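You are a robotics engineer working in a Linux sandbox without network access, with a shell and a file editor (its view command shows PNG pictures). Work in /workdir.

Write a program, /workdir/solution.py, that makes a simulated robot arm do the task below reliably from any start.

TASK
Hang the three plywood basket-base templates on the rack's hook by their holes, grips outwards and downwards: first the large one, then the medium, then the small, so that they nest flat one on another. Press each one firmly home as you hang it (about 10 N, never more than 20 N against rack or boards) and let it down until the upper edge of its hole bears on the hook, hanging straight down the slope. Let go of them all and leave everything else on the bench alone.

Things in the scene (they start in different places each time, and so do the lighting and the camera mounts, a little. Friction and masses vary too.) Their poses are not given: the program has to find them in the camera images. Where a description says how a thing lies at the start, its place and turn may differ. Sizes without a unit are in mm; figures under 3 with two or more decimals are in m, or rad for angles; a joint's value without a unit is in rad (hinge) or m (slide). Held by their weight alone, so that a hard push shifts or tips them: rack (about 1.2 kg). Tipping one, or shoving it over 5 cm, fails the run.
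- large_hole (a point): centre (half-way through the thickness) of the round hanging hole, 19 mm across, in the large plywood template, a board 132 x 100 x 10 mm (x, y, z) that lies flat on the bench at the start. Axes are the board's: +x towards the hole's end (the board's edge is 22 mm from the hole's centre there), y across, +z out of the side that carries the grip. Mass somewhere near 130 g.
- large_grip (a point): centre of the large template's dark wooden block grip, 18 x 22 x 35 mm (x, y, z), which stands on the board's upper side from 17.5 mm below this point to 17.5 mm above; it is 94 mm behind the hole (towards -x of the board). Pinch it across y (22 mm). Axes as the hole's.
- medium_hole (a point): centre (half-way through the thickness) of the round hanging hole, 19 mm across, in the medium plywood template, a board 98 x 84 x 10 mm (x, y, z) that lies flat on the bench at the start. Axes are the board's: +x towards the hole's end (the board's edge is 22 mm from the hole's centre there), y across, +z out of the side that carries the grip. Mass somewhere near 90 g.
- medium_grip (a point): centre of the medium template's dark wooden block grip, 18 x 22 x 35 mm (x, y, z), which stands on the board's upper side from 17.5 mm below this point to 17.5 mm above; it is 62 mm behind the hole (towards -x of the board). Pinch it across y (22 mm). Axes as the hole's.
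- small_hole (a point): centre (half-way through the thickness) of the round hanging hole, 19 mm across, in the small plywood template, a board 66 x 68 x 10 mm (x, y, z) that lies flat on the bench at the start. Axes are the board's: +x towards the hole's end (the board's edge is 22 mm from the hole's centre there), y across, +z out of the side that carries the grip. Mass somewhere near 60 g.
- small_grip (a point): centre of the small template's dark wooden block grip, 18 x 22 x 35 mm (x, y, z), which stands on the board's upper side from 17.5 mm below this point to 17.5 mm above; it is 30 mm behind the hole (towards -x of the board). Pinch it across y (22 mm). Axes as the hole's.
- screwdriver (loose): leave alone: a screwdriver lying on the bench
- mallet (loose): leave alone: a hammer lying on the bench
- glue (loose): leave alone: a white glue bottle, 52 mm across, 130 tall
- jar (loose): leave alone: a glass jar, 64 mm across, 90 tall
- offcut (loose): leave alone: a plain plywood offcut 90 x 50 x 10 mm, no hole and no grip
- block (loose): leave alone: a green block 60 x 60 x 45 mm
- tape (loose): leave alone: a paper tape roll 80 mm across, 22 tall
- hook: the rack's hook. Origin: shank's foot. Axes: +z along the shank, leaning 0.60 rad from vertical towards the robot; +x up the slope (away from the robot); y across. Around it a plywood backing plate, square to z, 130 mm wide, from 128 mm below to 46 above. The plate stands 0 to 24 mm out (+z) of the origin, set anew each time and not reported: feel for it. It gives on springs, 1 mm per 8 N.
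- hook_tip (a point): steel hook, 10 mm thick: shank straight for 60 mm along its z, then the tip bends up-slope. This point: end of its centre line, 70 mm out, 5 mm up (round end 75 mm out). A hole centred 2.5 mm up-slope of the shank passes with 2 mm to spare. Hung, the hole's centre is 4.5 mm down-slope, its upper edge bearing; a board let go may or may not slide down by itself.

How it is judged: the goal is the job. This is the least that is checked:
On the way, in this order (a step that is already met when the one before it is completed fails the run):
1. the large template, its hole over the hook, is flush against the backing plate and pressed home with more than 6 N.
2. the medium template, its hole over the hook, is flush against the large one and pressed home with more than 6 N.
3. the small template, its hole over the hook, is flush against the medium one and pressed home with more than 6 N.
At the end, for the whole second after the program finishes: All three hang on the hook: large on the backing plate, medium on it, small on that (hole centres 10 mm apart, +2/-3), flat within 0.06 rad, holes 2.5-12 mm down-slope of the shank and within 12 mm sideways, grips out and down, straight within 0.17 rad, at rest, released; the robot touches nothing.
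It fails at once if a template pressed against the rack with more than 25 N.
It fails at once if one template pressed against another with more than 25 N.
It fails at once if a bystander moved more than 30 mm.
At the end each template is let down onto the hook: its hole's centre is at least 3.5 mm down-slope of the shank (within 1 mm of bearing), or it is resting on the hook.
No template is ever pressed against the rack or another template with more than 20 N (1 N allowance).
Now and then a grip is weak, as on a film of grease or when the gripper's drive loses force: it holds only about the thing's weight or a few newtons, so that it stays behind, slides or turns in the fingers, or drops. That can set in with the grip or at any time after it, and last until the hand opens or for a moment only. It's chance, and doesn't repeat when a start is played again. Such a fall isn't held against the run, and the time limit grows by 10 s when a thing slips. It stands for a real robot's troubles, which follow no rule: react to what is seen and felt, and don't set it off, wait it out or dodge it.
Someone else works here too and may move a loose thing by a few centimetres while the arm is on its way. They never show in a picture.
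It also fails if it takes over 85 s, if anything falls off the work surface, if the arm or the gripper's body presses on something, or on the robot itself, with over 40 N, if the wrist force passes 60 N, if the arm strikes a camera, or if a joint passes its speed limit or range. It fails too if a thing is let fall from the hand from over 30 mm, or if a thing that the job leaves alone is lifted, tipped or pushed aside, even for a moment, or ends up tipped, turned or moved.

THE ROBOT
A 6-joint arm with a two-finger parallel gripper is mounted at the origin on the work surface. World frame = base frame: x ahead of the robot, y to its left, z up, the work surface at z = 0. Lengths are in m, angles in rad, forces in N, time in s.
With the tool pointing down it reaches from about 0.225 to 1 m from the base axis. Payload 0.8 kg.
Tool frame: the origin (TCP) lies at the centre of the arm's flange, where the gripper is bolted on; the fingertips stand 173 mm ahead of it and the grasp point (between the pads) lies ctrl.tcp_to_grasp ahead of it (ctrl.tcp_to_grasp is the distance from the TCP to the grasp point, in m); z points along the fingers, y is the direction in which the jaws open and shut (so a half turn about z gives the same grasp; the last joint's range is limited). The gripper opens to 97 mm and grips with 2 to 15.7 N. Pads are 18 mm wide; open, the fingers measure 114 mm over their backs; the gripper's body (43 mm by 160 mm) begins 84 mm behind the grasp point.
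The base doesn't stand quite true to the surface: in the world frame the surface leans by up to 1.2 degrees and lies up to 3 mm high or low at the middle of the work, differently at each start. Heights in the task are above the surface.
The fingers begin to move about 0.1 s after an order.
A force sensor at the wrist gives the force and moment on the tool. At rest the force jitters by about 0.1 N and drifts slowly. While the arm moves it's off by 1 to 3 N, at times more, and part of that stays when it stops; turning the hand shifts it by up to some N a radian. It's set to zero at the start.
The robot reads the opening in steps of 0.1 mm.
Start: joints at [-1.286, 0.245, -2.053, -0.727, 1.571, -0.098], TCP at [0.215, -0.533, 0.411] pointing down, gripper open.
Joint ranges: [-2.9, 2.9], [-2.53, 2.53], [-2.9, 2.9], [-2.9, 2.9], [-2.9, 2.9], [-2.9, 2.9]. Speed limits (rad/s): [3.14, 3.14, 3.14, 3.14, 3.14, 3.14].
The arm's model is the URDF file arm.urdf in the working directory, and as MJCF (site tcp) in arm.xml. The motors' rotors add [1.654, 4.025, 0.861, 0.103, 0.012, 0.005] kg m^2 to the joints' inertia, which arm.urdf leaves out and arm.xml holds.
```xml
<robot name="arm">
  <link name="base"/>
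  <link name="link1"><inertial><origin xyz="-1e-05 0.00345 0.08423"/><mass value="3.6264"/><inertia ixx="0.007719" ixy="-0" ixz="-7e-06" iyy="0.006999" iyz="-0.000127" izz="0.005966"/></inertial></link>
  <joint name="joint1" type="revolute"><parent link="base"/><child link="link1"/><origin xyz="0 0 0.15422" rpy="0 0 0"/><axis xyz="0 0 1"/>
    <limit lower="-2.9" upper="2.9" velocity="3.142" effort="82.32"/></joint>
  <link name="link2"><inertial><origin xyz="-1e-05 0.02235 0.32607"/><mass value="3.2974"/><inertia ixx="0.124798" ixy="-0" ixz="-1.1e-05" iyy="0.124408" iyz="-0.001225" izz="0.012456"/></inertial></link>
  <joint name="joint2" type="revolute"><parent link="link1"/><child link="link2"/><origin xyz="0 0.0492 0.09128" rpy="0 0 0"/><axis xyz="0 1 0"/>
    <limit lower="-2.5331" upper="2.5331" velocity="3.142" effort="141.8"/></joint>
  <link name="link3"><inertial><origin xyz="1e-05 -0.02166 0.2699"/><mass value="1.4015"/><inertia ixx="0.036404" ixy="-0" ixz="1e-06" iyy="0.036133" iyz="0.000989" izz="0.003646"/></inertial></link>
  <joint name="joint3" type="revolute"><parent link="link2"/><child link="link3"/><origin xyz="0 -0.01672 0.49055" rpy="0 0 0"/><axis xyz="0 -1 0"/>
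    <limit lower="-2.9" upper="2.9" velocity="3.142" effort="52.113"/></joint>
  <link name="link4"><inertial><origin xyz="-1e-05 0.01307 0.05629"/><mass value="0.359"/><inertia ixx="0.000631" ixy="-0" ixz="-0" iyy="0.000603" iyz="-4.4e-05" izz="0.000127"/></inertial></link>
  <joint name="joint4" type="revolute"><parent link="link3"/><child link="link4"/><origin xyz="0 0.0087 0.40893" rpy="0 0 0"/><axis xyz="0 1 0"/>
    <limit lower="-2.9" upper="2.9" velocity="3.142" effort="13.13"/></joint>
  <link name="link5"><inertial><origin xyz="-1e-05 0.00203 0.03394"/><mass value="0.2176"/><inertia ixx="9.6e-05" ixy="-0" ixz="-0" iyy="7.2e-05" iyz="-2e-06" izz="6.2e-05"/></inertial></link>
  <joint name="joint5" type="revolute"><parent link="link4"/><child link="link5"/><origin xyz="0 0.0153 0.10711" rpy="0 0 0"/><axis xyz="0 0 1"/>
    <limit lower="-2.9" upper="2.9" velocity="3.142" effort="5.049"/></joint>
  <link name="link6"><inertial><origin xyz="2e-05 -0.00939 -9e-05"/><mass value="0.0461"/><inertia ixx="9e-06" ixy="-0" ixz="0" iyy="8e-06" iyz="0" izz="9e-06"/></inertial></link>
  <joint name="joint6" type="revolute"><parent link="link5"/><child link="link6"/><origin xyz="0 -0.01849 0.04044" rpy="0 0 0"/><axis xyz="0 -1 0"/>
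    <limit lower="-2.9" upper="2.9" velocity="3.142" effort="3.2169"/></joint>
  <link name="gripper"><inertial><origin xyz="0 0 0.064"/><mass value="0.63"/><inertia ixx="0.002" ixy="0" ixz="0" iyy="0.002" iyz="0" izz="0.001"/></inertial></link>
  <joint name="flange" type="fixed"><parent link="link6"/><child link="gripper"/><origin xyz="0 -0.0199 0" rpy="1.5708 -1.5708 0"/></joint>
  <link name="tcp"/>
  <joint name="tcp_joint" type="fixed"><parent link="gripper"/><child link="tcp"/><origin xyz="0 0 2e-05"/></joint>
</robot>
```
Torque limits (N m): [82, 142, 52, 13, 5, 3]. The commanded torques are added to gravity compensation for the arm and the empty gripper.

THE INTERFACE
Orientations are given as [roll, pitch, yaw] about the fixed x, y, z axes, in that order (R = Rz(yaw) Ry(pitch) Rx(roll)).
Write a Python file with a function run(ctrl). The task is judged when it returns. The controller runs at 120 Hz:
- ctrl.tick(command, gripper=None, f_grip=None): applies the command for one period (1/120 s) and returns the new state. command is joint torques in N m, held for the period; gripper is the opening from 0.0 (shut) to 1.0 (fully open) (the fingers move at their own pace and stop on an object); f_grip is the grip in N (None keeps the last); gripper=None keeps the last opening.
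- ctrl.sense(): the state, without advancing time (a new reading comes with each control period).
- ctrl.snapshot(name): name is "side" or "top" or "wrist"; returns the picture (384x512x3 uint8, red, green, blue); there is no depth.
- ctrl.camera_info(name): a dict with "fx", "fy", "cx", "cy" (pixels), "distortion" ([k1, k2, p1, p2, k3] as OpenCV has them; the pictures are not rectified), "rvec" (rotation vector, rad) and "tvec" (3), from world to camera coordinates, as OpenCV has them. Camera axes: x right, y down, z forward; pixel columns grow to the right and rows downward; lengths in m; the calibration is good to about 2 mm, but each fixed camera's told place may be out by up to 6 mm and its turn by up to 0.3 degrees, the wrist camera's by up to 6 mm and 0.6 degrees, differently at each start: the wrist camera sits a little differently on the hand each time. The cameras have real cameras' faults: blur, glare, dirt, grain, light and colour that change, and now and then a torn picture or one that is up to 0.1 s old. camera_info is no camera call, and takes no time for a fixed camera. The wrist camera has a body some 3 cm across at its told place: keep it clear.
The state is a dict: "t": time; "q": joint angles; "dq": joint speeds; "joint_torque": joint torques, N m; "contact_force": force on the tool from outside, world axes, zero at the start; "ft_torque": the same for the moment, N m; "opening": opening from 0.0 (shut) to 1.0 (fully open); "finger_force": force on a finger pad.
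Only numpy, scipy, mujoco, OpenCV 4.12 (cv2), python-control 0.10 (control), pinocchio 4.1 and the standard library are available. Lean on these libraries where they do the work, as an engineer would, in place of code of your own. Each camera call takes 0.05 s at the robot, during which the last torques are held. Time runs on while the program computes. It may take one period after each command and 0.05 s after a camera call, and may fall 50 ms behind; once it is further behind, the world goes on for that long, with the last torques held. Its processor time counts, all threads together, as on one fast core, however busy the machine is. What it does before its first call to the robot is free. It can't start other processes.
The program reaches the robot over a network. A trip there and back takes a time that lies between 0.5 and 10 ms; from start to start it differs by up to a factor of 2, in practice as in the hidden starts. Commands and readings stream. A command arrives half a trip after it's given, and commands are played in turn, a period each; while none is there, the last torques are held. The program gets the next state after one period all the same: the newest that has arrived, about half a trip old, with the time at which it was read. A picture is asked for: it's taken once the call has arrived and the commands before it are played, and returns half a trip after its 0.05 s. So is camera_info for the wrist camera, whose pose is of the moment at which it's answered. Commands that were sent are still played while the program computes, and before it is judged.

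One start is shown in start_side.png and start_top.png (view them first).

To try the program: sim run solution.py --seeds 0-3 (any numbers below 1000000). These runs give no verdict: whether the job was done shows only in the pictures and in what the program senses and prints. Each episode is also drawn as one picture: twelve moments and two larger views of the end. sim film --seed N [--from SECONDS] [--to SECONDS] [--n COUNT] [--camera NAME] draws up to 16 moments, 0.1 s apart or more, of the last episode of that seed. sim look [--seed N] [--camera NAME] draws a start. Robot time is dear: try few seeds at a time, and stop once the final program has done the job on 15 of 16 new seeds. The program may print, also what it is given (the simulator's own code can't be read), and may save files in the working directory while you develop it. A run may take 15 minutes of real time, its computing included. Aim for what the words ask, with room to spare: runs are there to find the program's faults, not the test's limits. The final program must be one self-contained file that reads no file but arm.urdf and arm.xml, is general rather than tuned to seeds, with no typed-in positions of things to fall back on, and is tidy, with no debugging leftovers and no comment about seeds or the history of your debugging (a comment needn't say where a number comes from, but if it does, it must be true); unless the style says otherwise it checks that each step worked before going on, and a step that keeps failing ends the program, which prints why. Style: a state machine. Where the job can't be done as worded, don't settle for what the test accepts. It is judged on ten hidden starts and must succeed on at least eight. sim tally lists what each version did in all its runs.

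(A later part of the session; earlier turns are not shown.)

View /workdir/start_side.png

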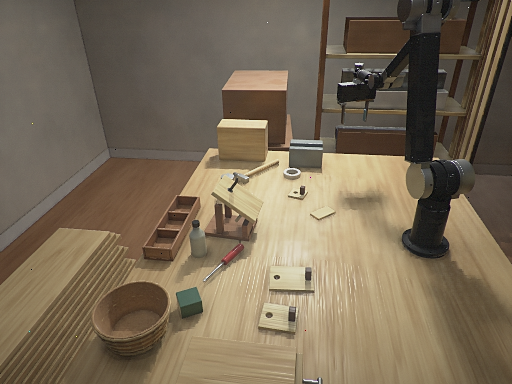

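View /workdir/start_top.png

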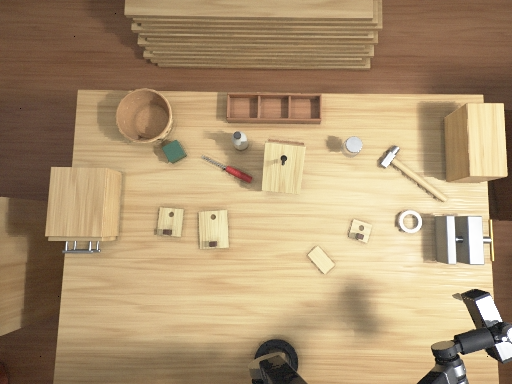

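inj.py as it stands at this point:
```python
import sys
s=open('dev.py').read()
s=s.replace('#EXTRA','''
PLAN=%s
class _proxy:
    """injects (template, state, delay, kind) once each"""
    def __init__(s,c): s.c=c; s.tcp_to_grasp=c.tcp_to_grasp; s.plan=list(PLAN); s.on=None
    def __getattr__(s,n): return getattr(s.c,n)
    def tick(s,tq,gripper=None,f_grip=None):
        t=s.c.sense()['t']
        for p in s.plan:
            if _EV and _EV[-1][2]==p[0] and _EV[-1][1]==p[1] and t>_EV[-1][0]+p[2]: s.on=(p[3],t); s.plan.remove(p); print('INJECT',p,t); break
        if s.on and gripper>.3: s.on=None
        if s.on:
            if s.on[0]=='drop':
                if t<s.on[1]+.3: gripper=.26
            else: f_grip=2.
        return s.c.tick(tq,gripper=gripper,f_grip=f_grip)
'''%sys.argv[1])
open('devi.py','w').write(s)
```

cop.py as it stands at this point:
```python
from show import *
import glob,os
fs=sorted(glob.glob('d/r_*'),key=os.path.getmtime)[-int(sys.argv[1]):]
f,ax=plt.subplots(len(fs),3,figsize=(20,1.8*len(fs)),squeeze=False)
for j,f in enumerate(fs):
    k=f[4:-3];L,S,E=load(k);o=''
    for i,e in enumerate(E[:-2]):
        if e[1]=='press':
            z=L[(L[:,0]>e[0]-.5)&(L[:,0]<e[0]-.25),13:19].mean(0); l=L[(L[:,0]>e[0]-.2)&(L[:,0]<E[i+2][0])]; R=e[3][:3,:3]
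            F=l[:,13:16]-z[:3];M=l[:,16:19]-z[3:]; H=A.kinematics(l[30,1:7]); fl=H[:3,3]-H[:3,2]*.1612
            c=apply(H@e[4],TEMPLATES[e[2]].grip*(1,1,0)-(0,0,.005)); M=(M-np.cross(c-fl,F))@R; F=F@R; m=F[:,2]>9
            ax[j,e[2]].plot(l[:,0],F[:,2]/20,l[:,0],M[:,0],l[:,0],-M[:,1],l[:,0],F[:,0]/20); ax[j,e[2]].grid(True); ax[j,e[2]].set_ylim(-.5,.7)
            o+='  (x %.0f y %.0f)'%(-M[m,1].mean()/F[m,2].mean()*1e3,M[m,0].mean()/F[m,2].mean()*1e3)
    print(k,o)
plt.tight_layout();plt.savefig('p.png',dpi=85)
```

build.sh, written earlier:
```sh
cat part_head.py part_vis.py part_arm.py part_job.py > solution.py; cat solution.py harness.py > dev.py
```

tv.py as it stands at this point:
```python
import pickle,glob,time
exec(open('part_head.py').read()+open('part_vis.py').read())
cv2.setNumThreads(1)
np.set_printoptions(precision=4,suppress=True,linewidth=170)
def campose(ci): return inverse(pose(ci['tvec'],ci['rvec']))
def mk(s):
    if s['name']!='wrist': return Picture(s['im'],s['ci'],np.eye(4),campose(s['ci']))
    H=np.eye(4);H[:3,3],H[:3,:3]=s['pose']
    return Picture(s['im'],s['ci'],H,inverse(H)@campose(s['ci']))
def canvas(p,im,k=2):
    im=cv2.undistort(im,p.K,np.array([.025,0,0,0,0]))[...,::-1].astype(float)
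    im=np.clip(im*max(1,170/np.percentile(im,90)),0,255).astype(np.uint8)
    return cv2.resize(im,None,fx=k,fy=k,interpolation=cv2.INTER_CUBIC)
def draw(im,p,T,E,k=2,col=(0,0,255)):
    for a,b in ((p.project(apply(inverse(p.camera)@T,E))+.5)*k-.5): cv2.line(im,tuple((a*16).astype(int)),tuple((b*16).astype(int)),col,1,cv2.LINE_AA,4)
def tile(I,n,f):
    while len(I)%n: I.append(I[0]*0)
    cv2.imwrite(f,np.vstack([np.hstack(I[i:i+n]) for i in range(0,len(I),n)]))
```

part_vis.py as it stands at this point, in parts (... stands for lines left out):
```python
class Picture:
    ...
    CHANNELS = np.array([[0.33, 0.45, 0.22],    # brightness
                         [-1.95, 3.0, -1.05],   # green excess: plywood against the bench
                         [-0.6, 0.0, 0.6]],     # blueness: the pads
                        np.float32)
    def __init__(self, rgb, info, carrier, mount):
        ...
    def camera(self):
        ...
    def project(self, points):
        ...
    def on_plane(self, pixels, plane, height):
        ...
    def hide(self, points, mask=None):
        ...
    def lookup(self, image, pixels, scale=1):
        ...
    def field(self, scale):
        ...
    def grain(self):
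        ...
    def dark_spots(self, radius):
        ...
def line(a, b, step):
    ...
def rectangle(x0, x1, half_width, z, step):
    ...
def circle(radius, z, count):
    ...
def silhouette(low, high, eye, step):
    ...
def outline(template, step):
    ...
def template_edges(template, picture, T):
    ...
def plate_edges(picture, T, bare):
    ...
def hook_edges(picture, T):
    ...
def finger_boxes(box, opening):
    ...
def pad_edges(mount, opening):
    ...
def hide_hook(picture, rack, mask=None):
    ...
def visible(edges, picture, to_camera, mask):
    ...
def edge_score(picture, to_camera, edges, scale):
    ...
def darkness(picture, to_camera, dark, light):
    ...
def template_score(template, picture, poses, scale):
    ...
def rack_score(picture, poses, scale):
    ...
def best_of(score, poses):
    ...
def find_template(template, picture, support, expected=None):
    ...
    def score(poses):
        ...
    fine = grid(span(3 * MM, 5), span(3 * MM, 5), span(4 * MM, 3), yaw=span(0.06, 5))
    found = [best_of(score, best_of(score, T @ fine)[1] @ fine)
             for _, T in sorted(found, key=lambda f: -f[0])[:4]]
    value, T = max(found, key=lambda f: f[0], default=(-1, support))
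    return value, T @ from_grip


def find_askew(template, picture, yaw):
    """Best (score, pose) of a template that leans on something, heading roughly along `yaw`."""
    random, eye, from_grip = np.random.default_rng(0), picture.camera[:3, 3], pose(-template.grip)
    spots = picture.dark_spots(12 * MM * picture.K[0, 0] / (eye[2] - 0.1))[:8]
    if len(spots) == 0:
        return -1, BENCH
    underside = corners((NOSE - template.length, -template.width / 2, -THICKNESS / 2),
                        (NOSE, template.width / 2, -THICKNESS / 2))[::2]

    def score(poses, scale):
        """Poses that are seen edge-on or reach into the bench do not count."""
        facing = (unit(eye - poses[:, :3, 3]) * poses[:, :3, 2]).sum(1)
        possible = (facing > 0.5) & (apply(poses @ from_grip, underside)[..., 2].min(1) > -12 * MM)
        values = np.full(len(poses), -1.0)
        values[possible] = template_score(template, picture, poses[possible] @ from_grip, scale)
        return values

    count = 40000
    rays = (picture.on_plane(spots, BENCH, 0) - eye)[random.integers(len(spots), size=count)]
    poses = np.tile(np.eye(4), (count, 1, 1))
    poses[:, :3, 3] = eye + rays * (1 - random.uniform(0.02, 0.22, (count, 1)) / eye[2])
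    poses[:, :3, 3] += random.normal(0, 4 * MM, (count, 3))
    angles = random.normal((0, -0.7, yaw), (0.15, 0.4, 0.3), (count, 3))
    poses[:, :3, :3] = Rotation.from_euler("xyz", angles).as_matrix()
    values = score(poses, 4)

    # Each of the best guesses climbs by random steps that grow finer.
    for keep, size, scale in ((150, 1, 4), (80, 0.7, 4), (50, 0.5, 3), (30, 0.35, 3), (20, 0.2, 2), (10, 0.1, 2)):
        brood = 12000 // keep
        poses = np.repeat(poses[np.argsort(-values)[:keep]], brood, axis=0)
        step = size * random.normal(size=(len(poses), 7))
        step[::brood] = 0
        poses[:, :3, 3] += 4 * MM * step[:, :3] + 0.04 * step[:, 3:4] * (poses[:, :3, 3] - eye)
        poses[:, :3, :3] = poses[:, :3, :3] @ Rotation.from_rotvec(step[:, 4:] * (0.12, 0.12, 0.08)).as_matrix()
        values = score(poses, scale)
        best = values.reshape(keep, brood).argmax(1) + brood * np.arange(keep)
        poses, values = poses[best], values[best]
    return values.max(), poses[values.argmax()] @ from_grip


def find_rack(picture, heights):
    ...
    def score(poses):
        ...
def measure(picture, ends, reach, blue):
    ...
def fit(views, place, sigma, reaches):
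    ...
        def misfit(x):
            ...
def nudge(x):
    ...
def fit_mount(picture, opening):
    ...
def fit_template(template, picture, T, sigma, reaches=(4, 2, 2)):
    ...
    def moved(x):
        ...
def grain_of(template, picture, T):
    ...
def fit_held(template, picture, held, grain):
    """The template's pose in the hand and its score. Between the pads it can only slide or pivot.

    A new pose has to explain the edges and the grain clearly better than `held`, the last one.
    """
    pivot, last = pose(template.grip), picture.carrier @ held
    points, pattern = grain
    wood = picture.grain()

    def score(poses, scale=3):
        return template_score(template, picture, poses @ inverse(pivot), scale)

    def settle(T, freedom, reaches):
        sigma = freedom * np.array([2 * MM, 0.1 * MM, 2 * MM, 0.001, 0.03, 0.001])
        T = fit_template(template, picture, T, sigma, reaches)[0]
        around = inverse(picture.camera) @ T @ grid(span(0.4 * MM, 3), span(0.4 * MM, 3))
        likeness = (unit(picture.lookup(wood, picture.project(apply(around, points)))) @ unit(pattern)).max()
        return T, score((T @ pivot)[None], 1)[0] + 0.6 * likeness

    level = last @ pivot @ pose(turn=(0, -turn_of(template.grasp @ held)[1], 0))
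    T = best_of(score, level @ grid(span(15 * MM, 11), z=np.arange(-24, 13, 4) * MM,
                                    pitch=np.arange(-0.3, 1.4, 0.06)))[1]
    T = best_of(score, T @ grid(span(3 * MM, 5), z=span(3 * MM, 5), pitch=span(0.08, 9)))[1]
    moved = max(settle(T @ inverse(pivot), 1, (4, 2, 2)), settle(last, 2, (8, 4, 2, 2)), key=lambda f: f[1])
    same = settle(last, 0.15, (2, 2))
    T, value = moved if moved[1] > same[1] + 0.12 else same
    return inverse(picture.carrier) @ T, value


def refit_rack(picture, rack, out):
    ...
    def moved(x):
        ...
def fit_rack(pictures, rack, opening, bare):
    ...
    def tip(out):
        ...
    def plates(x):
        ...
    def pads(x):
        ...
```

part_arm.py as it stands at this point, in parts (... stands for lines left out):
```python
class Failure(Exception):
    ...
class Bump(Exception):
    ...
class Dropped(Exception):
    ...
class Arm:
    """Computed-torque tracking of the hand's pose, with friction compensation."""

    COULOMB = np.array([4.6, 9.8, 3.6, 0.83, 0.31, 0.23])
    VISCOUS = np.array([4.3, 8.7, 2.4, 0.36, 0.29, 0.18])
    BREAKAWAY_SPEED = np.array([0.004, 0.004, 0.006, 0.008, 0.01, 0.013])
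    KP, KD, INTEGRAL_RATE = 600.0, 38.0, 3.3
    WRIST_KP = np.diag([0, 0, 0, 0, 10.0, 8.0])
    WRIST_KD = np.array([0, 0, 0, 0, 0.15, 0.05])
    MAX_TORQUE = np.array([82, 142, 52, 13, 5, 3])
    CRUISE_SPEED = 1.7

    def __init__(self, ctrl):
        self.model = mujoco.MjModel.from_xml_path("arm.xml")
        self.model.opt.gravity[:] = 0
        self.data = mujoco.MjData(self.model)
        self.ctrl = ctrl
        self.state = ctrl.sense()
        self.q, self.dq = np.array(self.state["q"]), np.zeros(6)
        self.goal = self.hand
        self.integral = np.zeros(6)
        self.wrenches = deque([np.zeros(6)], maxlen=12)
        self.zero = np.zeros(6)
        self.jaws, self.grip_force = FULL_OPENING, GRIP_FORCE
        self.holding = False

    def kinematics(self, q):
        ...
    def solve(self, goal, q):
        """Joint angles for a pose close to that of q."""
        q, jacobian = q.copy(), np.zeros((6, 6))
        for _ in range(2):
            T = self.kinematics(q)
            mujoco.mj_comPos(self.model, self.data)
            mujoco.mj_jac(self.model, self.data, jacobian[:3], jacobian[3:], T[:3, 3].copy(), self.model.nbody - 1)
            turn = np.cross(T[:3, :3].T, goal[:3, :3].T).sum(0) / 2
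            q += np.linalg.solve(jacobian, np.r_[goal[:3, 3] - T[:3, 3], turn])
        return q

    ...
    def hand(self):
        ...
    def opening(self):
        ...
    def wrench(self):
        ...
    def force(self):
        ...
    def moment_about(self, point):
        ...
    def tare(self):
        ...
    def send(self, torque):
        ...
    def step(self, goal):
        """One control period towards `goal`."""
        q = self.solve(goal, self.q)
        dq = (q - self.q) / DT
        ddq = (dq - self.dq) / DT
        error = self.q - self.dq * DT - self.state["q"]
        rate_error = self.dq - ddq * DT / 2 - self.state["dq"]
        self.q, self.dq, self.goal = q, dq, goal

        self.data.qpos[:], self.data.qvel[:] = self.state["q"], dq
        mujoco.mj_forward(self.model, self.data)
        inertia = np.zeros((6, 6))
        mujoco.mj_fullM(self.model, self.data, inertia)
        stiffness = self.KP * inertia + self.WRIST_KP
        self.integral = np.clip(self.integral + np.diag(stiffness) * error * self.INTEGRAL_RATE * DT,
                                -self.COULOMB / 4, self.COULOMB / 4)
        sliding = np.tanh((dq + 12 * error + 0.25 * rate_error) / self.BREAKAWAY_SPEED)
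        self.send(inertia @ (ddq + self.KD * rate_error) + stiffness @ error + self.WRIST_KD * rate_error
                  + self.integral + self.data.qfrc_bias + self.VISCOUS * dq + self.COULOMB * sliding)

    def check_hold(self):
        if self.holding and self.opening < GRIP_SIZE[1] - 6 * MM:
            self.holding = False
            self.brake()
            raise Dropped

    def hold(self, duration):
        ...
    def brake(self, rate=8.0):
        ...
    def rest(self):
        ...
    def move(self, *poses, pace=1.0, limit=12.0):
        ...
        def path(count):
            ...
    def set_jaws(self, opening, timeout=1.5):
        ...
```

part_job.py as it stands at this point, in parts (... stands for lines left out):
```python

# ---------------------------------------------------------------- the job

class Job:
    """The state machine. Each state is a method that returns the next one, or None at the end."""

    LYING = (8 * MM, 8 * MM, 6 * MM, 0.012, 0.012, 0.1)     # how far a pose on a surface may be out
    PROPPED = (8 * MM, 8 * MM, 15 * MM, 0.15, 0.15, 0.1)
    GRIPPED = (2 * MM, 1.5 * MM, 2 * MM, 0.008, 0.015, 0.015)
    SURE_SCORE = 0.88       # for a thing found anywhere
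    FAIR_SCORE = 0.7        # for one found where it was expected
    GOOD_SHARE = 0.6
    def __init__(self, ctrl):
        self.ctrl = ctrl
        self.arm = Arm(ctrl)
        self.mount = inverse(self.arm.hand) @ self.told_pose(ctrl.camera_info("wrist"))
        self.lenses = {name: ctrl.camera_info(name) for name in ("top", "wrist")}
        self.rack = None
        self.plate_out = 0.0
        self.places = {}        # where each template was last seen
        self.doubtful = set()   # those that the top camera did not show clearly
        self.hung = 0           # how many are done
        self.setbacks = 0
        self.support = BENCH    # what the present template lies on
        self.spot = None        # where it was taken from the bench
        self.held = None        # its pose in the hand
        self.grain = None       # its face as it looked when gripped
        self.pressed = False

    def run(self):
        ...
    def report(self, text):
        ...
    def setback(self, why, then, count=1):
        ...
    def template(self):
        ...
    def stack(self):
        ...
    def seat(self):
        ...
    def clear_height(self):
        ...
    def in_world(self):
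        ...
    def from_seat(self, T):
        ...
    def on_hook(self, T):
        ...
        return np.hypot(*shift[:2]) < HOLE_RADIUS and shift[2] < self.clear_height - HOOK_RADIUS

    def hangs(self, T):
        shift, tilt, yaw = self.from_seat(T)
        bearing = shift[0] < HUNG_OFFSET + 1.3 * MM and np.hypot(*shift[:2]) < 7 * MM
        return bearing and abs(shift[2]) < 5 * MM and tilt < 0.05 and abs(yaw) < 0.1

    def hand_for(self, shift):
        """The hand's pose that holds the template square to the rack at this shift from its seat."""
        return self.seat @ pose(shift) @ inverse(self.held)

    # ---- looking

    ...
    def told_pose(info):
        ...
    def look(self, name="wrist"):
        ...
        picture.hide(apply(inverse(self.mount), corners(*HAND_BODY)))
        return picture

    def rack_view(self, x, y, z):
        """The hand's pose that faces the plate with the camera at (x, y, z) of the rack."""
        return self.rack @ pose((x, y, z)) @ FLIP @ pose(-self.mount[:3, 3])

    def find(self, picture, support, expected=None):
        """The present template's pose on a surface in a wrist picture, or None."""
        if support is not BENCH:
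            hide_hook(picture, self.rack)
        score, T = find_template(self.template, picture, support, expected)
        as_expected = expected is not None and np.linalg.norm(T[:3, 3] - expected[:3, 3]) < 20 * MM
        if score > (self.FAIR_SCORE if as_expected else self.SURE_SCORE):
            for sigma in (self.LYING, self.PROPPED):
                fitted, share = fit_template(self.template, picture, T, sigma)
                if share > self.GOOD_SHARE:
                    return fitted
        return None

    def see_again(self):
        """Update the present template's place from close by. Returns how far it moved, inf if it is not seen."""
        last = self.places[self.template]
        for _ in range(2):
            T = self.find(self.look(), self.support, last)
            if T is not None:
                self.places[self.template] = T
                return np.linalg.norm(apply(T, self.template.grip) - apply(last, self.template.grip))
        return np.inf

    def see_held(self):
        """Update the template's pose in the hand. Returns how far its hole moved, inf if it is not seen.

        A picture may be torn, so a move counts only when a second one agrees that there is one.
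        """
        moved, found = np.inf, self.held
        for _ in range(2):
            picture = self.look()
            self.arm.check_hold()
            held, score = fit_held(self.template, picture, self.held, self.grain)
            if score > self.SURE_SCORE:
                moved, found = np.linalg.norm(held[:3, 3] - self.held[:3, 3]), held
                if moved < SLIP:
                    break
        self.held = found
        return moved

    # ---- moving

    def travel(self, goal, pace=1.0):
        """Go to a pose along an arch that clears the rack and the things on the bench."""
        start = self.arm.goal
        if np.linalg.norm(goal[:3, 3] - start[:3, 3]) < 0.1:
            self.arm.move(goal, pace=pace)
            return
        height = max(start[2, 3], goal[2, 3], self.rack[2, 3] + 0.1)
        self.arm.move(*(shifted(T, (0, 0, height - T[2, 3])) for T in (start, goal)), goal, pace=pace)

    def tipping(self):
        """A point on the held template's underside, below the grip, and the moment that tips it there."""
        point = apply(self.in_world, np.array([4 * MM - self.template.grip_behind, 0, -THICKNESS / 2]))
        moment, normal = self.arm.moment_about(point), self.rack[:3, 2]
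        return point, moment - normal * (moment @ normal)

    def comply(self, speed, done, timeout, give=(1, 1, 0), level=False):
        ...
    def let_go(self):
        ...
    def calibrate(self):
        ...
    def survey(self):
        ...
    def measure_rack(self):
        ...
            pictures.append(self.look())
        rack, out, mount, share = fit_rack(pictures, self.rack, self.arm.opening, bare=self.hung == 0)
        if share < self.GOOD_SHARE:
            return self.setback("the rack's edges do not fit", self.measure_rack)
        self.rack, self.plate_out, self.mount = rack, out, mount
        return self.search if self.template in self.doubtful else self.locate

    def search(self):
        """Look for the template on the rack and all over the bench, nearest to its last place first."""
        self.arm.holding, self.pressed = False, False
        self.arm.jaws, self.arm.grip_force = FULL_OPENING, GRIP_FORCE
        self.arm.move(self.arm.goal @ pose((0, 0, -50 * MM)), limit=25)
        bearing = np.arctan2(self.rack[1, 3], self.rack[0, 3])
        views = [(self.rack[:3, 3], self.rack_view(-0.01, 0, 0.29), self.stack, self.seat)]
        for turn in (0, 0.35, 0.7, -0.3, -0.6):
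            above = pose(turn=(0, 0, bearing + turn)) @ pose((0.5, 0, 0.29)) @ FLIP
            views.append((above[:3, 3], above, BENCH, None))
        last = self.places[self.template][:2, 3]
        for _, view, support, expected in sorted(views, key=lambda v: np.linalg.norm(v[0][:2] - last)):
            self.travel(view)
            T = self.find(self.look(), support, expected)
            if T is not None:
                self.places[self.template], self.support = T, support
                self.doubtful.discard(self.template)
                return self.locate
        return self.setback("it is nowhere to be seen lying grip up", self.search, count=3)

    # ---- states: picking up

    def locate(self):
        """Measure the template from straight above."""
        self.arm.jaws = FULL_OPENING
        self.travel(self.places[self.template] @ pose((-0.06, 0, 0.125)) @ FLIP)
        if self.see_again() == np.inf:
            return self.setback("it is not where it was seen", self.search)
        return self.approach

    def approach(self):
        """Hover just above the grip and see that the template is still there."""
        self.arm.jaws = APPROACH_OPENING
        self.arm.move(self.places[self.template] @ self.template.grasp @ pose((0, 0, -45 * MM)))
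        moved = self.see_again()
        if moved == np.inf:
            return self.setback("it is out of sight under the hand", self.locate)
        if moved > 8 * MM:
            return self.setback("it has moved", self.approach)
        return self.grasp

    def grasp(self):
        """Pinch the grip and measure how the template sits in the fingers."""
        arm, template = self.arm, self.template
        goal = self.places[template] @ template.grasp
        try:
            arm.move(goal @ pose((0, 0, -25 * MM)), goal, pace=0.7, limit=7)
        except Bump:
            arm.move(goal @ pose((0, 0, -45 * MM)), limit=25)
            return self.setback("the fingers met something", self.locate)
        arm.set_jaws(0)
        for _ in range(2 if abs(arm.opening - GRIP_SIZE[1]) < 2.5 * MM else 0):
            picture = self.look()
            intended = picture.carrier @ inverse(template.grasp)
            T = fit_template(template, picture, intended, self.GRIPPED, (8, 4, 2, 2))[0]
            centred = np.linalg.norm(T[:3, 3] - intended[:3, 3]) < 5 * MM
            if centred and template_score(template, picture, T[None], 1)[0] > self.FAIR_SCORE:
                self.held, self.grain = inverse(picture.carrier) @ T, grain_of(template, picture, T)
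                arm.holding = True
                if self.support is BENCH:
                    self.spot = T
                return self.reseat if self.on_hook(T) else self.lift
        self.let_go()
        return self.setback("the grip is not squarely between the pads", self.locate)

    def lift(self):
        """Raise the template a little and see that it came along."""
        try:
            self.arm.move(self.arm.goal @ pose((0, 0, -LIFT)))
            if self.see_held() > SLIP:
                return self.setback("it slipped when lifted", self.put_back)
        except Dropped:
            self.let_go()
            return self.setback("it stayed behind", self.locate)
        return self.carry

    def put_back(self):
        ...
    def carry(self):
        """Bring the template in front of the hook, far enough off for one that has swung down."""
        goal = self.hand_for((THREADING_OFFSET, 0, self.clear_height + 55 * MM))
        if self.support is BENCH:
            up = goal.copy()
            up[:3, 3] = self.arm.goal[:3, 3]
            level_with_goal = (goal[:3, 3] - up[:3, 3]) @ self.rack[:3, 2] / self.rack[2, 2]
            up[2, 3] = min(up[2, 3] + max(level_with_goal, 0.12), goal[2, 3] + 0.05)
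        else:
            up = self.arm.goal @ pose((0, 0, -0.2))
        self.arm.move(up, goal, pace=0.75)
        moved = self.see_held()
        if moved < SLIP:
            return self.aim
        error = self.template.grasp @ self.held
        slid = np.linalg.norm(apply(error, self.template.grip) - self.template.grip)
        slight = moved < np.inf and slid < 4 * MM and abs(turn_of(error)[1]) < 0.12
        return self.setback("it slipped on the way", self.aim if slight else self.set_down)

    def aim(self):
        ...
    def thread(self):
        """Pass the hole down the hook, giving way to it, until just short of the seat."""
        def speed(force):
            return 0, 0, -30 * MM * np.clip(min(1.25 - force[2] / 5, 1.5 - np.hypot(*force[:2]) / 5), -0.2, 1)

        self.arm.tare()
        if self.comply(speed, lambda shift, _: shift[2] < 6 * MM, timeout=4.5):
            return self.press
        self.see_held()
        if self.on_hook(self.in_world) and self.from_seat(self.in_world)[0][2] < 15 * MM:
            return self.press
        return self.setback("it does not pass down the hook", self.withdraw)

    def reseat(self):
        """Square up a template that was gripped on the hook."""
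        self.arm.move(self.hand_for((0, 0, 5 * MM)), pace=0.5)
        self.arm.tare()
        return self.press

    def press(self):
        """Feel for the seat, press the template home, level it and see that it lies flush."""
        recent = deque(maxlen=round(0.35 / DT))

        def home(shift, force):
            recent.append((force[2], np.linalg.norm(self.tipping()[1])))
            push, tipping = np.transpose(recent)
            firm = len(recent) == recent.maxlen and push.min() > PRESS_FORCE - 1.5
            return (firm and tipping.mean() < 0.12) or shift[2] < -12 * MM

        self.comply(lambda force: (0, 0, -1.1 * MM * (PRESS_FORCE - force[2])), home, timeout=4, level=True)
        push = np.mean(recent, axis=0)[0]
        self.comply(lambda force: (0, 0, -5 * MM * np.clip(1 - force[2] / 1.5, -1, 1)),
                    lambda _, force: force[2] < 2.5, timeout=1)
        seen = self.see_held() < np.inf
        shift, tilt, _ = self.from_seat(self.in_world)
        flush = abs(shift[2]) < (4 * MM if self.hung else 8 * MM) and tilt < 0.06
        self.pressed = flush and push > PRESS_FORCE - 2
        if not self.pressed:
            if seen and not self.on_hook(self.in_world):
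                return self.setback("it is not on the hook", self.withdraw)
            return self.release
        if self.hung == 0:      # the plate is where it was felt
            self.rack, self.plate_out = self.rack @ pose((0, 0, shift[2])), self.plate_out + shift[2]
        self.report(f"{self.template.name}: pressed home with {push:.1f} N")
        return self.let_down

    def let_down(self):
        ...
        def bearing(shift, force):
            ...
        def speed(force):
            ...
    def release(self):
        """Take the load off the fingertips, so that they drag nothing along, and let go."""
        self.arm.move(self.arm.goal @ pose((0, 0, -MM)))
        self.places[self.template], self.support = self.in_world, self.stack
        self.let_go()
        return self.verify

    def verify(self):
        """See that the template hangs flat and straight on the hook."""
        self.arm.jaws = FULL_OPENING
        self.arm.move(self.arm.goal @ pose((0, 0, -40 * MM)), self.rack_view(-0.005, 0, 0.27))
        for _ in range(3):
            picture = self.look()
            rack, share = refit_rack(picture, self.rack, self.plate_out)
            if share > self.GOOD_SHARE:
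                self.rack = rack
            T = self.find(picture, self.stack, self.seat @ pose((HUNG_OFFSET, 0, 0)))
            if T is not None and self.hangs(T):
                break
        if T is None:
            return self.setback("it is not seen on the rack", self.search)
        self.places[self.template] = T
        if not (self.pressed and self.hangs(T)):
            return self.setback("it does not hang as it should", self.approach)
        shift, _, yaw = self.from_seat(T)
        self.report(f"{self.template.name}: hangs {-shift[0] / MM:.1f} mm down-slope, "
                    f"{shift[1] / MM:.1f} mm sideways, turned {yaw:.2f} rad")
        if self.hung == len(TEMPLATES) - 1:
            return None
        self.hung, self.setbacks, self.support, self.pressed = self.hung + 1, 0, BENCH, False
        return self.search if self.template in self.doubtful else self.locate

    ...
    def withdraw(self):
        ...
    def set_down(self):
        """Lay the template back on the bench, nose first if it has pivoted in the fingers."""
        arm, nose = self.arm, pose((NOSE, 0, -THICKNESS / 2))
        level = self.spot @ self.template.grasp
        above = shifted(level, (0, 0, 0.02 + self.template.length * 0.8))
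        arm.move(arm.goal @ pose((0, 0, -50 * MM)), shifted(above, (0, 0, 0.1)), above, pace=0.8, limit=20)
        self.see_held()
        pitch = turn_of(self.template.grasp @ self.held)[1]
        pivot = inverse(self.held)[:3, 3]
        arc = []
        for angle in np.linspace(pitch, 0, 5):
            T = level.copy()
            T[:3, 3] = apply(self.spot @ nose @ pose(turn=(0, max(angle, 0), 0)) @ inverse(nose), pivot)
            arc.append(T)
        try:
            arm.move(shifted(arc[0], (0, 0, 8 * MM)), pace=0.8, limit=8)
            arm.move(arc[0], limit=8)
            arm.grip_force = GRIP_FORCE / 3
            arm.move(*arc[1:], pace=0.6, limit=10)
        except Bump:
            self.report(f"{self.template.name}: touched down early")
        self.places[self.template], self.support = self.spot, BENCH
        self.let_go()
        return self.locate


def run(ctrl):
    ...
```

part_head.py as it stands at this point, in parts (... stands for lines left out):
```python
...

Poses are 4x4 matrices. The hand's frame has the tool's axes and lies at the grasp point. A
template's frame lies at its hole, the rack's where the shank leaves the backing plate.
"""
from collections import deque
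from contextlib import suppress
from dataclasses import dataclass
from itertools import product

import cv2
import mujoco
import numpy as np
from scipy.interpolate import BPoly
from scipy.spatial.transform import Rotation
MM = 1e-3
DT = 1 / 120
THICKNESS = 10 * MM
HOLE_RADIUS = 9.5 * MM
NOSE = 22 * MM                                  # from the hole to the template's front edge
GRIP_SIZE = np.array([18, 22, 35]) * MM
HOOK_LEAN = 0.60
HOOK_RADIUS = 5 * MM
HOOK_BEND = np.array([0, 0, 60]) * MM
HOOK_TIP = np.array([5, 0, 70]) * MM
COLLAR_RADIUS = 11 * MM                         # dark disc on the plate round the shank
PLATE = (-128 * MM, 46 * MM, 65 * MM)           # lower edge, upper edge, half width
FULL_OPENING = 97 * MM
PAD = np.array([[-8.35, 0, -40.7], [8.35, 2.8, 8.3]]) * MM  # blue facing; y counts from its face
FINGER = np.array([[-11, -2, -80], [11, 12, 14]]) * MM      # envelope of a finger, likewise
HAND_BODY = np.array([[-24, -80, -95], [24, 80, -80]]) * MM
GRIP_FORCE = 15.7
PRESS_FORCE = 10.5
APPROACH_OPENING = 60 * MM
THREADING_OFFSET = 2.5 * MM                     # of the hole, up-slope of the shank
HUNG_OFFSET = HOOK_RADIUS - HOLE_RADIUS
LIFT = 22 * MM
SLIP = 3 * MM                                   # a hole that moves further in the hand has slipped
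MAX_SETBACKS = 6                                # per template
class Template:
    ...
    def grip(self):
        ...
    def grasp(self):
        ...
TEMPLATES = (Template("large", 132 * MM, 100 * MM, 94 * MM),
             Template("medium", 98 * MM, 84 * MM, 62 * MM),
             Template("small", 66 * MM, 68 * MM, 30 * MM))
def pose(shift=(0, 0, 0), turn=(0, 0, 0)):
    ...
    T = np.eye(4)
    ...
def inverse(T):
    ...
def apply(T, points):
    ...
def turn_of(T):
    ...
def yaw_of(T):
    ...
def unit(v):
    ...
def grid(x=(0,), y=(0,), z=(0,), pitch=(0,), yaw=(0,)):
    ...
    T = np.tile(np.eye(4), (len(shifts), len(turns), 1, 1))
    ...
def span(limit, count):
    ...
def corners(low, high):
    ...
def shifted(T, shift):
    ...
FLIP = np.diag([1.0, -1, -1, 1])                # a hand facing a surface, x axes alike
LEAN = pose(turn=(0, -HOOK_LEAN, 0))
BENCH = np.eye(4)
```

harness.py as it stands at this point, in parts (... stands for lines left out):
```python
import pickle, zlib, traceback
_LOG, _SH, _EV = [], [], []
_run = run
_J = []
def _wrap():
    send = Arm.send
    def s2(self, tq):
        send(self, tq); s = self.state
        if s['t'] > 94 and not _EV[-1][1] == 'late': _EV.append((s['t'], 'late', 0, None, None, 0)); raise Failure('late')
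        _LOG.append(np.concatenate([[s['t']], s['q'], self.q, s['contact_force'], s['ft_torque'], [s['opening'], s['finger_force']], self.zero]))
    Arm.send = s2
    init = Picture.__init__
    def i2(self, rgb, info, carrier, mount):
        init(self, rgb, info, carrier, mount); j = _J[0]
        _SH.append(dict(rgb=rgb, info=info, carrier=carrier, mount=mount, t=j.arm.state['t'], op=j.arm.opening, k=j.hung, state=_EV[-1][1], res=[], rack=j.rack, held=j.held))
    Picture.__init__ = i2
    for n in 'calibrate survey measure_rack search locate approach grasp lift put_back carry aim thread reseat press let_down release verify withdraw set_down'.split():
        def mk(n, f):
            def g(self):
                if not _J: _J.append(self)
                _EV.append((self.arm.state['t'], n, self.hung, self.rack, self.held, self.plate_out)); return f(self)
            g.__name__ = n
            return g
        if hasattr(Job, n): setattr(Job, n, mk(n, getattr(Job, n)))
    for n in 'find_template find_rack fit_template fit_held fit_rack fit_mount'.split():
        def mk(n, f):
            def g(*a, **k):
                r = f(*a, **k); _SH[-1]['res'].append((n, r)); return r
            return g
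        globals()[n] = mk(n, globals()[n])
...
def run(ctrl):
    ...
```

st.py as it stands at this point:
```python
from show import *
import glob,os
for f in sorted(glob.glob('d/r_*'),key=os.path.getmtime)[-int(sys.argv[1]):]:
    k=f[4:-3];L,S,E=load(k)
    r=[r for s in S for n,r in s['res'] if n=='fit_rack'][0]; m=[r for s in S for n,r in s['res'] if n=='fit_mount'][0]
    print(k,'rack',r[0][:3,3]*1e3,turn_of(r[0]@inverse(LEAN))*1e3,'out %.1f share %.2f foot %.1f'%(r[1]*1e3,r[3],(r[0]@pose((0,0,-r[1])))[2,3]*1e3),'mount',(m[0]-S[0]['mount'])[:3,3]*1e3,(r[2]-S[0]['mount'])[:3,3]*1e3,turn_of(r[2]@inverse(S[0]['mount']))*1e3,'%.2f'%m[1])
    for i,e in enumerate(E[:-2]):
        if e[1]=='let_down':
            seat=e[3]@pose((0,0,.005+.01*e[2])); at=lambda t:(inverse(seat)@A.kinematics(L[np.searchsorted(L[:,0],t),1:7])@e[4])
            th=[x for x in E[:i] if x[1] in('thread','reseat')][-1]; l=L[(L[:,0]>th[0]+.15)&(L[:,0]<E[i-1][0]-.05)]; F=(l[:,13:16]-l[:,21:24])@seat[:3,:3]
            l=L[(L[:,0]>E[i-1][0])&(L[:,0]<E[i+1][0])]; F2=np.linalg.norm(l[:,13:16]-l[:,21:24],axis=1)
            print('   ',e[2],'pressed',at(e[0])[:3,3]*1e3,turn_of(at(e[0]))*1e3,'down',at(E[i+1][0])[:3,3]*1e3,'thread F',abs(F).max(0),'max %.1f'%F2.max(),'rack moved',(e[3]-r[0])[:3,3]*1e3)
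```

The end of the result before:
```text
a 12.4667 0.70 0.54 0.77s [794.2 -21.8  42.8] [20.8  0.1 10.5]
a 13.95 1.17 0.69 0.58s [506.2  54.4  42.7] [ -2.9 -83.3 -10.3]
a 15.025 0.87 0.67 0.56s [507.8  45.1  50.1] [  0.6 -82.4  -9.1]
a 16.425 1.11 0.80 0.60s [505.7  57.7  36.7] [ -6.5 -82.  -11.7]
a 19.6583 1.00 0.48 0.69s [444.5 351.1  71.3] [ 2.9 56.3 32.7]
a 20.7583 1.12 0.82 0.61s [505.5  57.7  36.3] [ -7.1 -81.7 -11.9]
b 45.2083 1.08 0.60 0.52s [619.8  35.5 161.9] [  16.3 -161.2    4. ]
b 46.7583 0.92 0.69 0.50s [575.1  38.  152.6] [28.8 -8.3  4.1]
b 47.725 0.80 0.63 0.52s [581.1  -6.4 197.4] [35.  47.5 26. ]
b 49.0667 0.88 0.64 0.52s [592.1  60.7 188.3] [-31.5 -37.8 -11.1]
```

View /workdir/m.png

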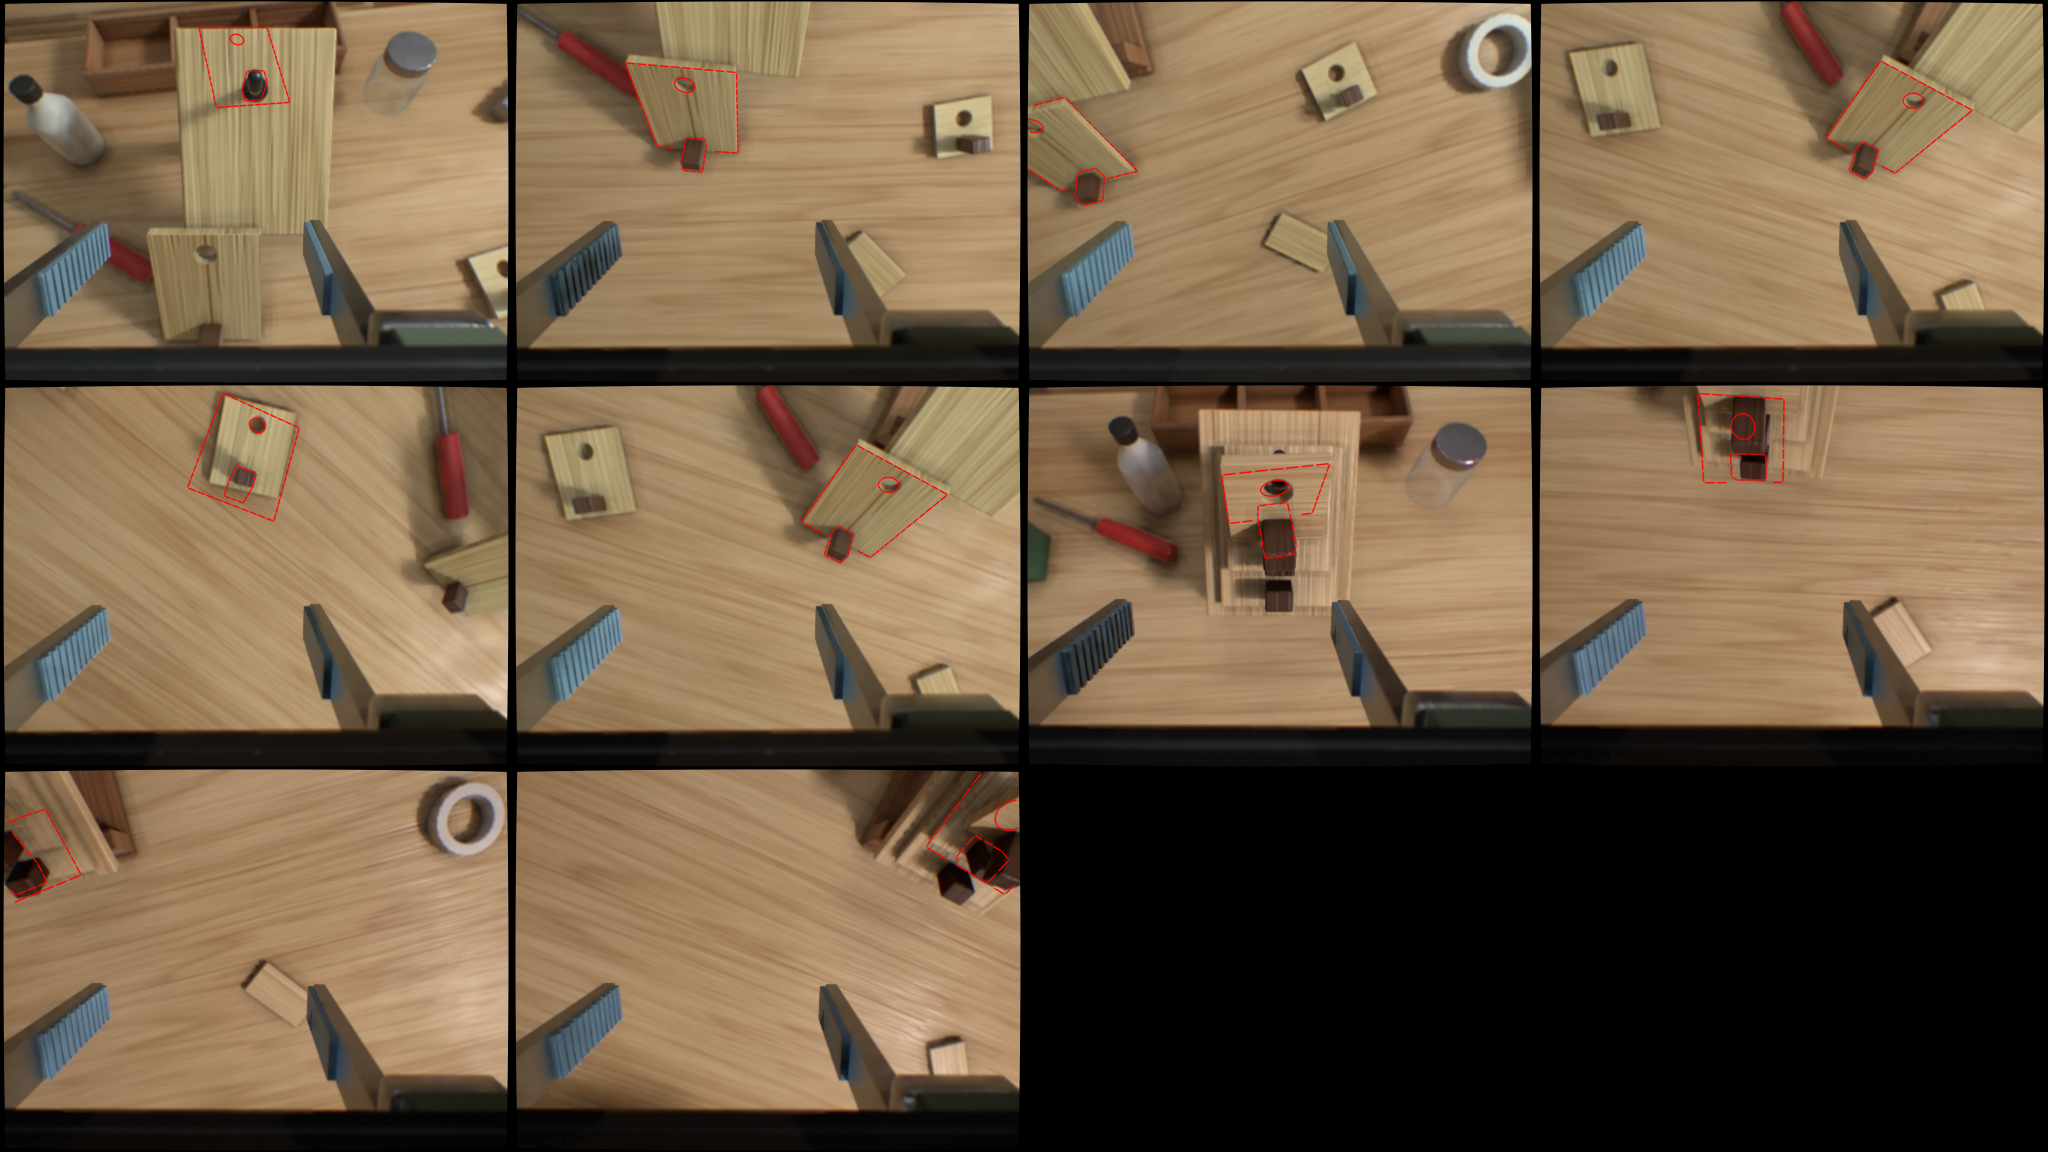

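```bash
cd /workdir; python - <<'E'
s=open('part_vis.py').read()
s=s.replace('''def find_askew(template, picture, yaw):
    """Best (score, pose) of a template that leans on something, heading roughly along `yaw`."""
''','''def find_askew(template, pictures, yaw):
    """Best (score, pose) in several pictures of a template that leans on something, heading roughly along `yaw`."""
    picture = pictures[0]
''').replace("values[possible] = template_score(template, picture, poses[possible] @ from_grip, scale)","values[possible] = np.mean([template_score(template, p, poses[possible] @ from_grip, scale)\n                                    for p in pictures], axis=0)")
s=s.replace("pitch=np.arange(-0.3, 1.4, 0.06)","pitch=np.arange(-0.6, 1.5, 0.06)")
open('part_vis.py','w').write(s)

s=open('part_arm.py').read()
s=s.replace("        self.holding = False\n\n","        self.holding = False\n        self.brace = np.zeros(3)    # direction of a load that the joints are to take up\n        self.load = np.zeros(3)\n        self.jacobian = np.zeros((6, 6))\n\n",1)
s=s.replace("q, jacobian = q.copy(), np.zeros((6, 6))","q, jacobian = q.copy(), self.jacobian")
s=s.replace('''        self.send(inertia @ (ddq + self.KD * rate_error) + stiffness @ error + self.WRIST_KD * rate_error
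                  + self.integral + self.data.qfrc_bias + self.VISCOUS * dq + self.COULOMB * sliding)''','''        self.load += 0.1 * (0.85 * self.brace * np.clip(self.force @ self.brace, 0, PRESS_FORCE) - self.load)
        feedback = stiffness @ error + (self.KD * inertia + self.WRIST_KD) @ rate_error + self.integral
        friction = self.VISCOUS * dq + self.COULOMB * sliding
        self.send(inertia @ ddq + self.data.qfrc_bias + friction - self.load @ self.jacobian[:3] + feedback)''').replace("WRIST_KD = np.array(","WRIST_KD = np.diag(")
s=s.replace("            self.holding = False\n            self.brake()","            self.holding, self.brace = False, np.zeros(3)\n            self.brake()")
open('part_arm.py','w').write(s)

s=open('part_job.py').read()
def rep(a,b,new):
    global s
    s=s.replace(s[s.index(a):s.index(b)],new)
s=s.replace('''        self.comply(lambda force: (0, 0, -1.1 * MM * (PRESS_FORCE - force[2])), home, timeout=4, level=True)
''','''        self.arm.brace = self.rack[:3, 2]
        self.comply(lambda force: (0, 0, -MM * (PRESS_FORCE - force[2])), home, timeout=5, give=(0, 1, 0), level=True)
''').replace('''                    lambda _, force: force[2] < 2.5, timeout=1)
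''','''                    lambda _, force: force[2] < 2.5, timeout=1)
        self.arm.brace = np.zeros(3)
''')
s=s.replace("        self.support = BENCH    # what the present template lies on\n","        self.support = ON_BENCH  # how the present template lies\n")
rep("    def find(self","    def see_held",'''    def find(self, picture, support, expected=None):
        """The present template's pose in a wrist picture, or None."""
        template, priors = self.template, (self.LYING, self.PROPPED)
        if support == ON_BENCH:
            plane = BENCH
        elif support == ON_RACK:
            plane = self.stack
            hide_hook(picture, self.rack)
        else:
            plane, priors = expected @ pose((0, 0, -THICKNESS / 2)), priors[::-1]
        score, T = find_template(template, picture, plane, expected)
        if expected is not None and np.linalg.norm(T[:3, 3] - expected[:3, 3]) < 20 * MM:
            bar = self.FAIR_SCORE
        else:                   # a smaller template looks much like a corner of this one
            bar = max([self.SURE_SCORE] + [find_template(other, picture, plane, T)[0]
                                           for other in TEMPLATES[self.hung + 1:]])
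        if score > bar:
            for sigma in priors:
                fitted, share = fit_template(template, picture, T, sigma)
                if share > self.GOOD_SHARE:
                    return fitted
        return None

    def see_again(self):
        """Update the present template's place from close by. Returns how far it moved, inf if it is not seen."""
        last = self.places[self.template]
        for _ in range(2):
            T = self.find(self.look(), self.support, last)
            if T is not None:
                self.places[self.template] = T
                return np.linalg.norm(apply(T, self.template.grip) - apply(last, self.template.grip))
        return np.inf

    def scan_bench(self, bearing):
        """Look down on the bench in this direction. Returns (pose or None, support)."""
        self.travel(pose(turn=(0, 0, bearing)) @ pose((0.5, 0, 0.29)) @ FLIP)
        return self.find(self.look(), ON_BENCH), ON_BENCH

    def scan_rack(self):
        """Look on the rack, at its foot and for something leaning on it. Returns (pose or None, support)."""
        pictures = []
        for side in (-0.06, 0.06):
            self.travel(self.rack_view(-0.04, side, 0.35))
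            pictures.append(self.look())
        score, leaning = find_askew(self.template, pictures, yaw_of(self.rack))
        flat_on_rack = (inverse(self.stack) @ leaning)[2, 2] > np.cos(0.1) and self.from_seat(leaning)[0][2] < 6 * MM
        if score > self.SURE_SCORE and not flat_on_rack and leaning[2, 2] < np.cos(0.1):
            return leaning, ASKEW
        T = self.find(pictures[1], ON_RACK, self.seat)
        return (T, ON_RACK) if T is not None else (self.find(pictures[0], ON_BENCH), ON_BENCH)

''')
rep("    def search","    # ---- states: picking",'''    def search(self):
        """Look for the template about the rack and all over the bench, nearest to its last place first."""
        self.arm.holding, self.pressed = False, False
        self.arm.jaws, self.arm.grip_force = FULL_OPENING, GRIP_FORCE
        self.arm.move(self.arm.goal @ pose((0, 0, -50 * MM)), limit=25)
        ahead, last = (np.arctan2(T[1, 3], T[0, 3]) for T in (self.rack, self.places[self.template]))
        scans = [(ahead, self.scan_rack)]
        scans += [(ahead + turn, partial(self.scan_bench, ahead + turn)) for turn in (0.02, 0.4, 0.75, -0.35, -0.65)]
        for _, scan in sorted(scans, key=lambda scan: abs(scan[0] - last)):
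            T, support = scan()
            if T is not None:
                self.places[self.template], self.support = T, support
                self.doubtful.discard(self.template)
                return self.locate
        return self.setback("it is nowhere to be seen with its grip up", self.search, count=3)

''')
s=s.replace('''    def hand_for(''','''    def grasp_pose(self):
        """The hand's pose on the grip. On a steeply leaning template it stays more upright than the grip."""
        place, grip = self.places[self.template], self.template.grip
        upright = np.clip(np.arctan2(place[2, 0], place[2, 2]) - HOOK_LEAN - 0.05, 0, 0.55)
        return place @ pose(grip + (0, 0, 5 * MM * upright), (0, upright, 0)) @ pose(-grip) @ self.template.grasp

    def hand_for(''')
s=s.replace("self.travel(self.places[self.template] @ pose((-0.06, 0, 0.125)) @ FLIP)","self.travel(self.grasp_pose() @ pose((self.template.grip_behind - 0.06, 0, -0.105)))")
s=s.replace("self.arm.move(self.places[self.template] @ self.template.grasp @ pose((0, 0, -45 * MM)))","self.arm.move(self.grasp_pose() @ pose((0, 0, -45 * MM)))")
s=s.replace("        goal = self.places[template] @ template.grasp\n","        goal = self.grasp_pose()\n").replace("intended = picture.carrier @ inverse(template.grasp)","intended = picture.carrier @ inverse(goal) @ self.places[template]")
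s=s.replace('''                if self.support is BENCH:
                    self.spot = T
                return self.reseat if self.on_hook(T) else self.lift''','''                if self.on_hook(T):
                    return self.reseat
                if self.support == ON_BENCH and np.linalg.norm(T[:2, 3] - self.rack[:2, 3]) > 0.2 or self.spot is None:
                    self.spot = T
                return self.lift''')
s=s.replace("        return self.carry\n\n    def put_back","        return self.set_down if self.support == ASKEW else self.carry\n\n    def put_back")
s=s.replace("        if self.support is BENCH:\n            up","        if self.support == ON_BENCH:\n            up")
s=s.replace('''        self.arm.move(self.hand_for((0, 0, 5 * MM)), pace=0.5)
        self.arm.tare()
        return self.press''','''        height = max(self.from_seat(self.in_world)[0][2], 0) + 4 * MM
        self.arm.move(self.hand_for((0, 0, height)), pace=0.5)
        return self.thread''')
s=s.replace("self.in_world, self.stack\n","self.in_world, ON_RACK\n").replace("self.find(picture, self.stack, self.seat @","self.find(picture, ON_RACK, self.seat @")
s=s.replace("self.hung, self.setbacks, self.support, self.pressed = self.hung + 1, 0, BENCH, False","self.hung += 1\n        self.setbacks, self.support, self.spot, self.pressed = 0, ON_BENCH, None, False").replace("self.spot, BENCH","self.spot, ON_BENCH")
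s=s.replace('''        arc = []
''','''        if pitch < 0:
            level = self.spot @ inverse(self.held)
        arc = []
''')
s=s.replace("class Job:",'ON_BENCH, ON_RACK, ASKEW = "on the bench", "on the rack", "askew"\n\n\nclass Job:')
s=s.replace("self.thread, set_down","")
s=s.replace("        if self.comply(speed, lambda shift, _: shift[2] < 6 * MM, timeout=4.5):","        if self.comply(speed, lambda shift, _: shift[2] < 6 * MM, timeout=self.clear_height / (30 * MM) + 1.5):")
open('part_job.py','w').write(s)
s=open('part_head.py').read()
s=s.replace("from itertools","from functools import partial\nfrom itertools")
open('part_head.py','w').write(s)
s=open('harness.py').read().replace("find_template find_rack","find_template find_askew find_rack").replace("self.zero]))","self.zero[:3]]))")
open('harness.py','w').write(s)
s=open('show.py').read().replace("            if n=='fit_rack'","            if n=='find_askew': T=r[1]\n            if n=='fit_rack'")
open('show.py','w').write(s)
E
sh build.sh
python inj.py "[(0,'carry',.8,'drop')]"; sim run devi.py --seeds 4 | grep -v drawn
python inj.py "[(2,'aim',.5,'drop')]"; sim run devi.py --seeds 5 | grep -v drawn; python st.py 2;python cop.py 2
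```

```text
seed 4: ran (43.72 s, 6.66 s of it while the program computed)
  peaks (forces smoothed over 0.04 s; joint_speed as a share of its limit): {'wrist_N': 2.31, 'joint_speed': 0.55}
  printed:
    key 86072
    INJECT (0, 'carry', 0.8, 'drop') 10.7167
     11.3 s  large: it dropped from the fingers
     26.6 s  large: it is nowhere to be seen with its grip up
     42.1 s  large: it is nowhere to be seen with its grip up
     42.1 s  stopped: too many setbacks with the large template, the last: it is nowhere to be seen with its grip up
1 run
seed 5: ran (75.86 s, 1.96 s of it while the program computed)
  peaks (forces smoothed over 0.04 s; joint_speed as a share of its limit): {'wrist_N': 10.92, 'joint_speed': 0.55}
  printed:
    key 58621
     16.9 s  large: pressed home with 9.8 N
     20.0 s  large: hangs 4.5 mm down-slope, 0.0 mm sideways, turned -0.00 rad
     30.9 s  medium: pressed home with 10.4 N
     34.1 s  medium: hangs 4.5 mm down-slope, -0.8 mm sideways, turned -0.01 rad
     39.5 s  small: the grip is not squarely between the pads
    INJECT (2, 'aim', 0.5, 'drop') 45.425
     46.0 s  small: it dropped from the fingers
     51.8 s  small: it has moved
     71.1 s  small: pressed home with 10.5 N
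     74.4 s  small: hangs 3.6 mm down-slope, -0.7 mm sideways, turned 0.00 rad
     74.4 s  all three templates hang on the hook
1 run
86072 rack [698.4 -11.3 168. ] [  -4.3   -4.7 -116.1] out 16.7 share 0.84 foot 154.2 mount [-2.1 -1.  -6. ] [-2.8 -0.4 -8.3] [0.6 4.9 5.1] 0.94
58621 rack [675.8  30.4 155.3] [ 10.5  -9.8 -51.4] out 7.8 share 0.87 foot 148.9 mount [-5.4 -1.6 -4.2] [-5.4 -2.3 -3. ] [-1.1 -0.6 -3.6] 0.90
    0 pressed [ 2.9  0.  -0. ] [3.2 3.7 0.1] down [-3.7  0.   0.4] thread F [0.5 0.6 0.7] max 10.2 rack moved [-0.9  0.   1.2]
    1 pressed [ 2.8 -0.1 -0.7] [-1.5 12.7 -0.6] down [-4.3 -0.2 -0.4] thread F [0.6 0.6 0.8] max 10.7 rack moved [-0.2 -0.1  1.2]
    2 pressed [ 2.9 -0.2 -0.7] [ 7.   3.2 -1. ] down [-3.9 -0.2 -0.5] thread F [0.6 0.5 0.6] max 11.6 rack moved [-0.2 -0.1  1.2]
86072 
58621   (x 5 y 1)  (x -11 y 0)  (x -4 y 5)
```

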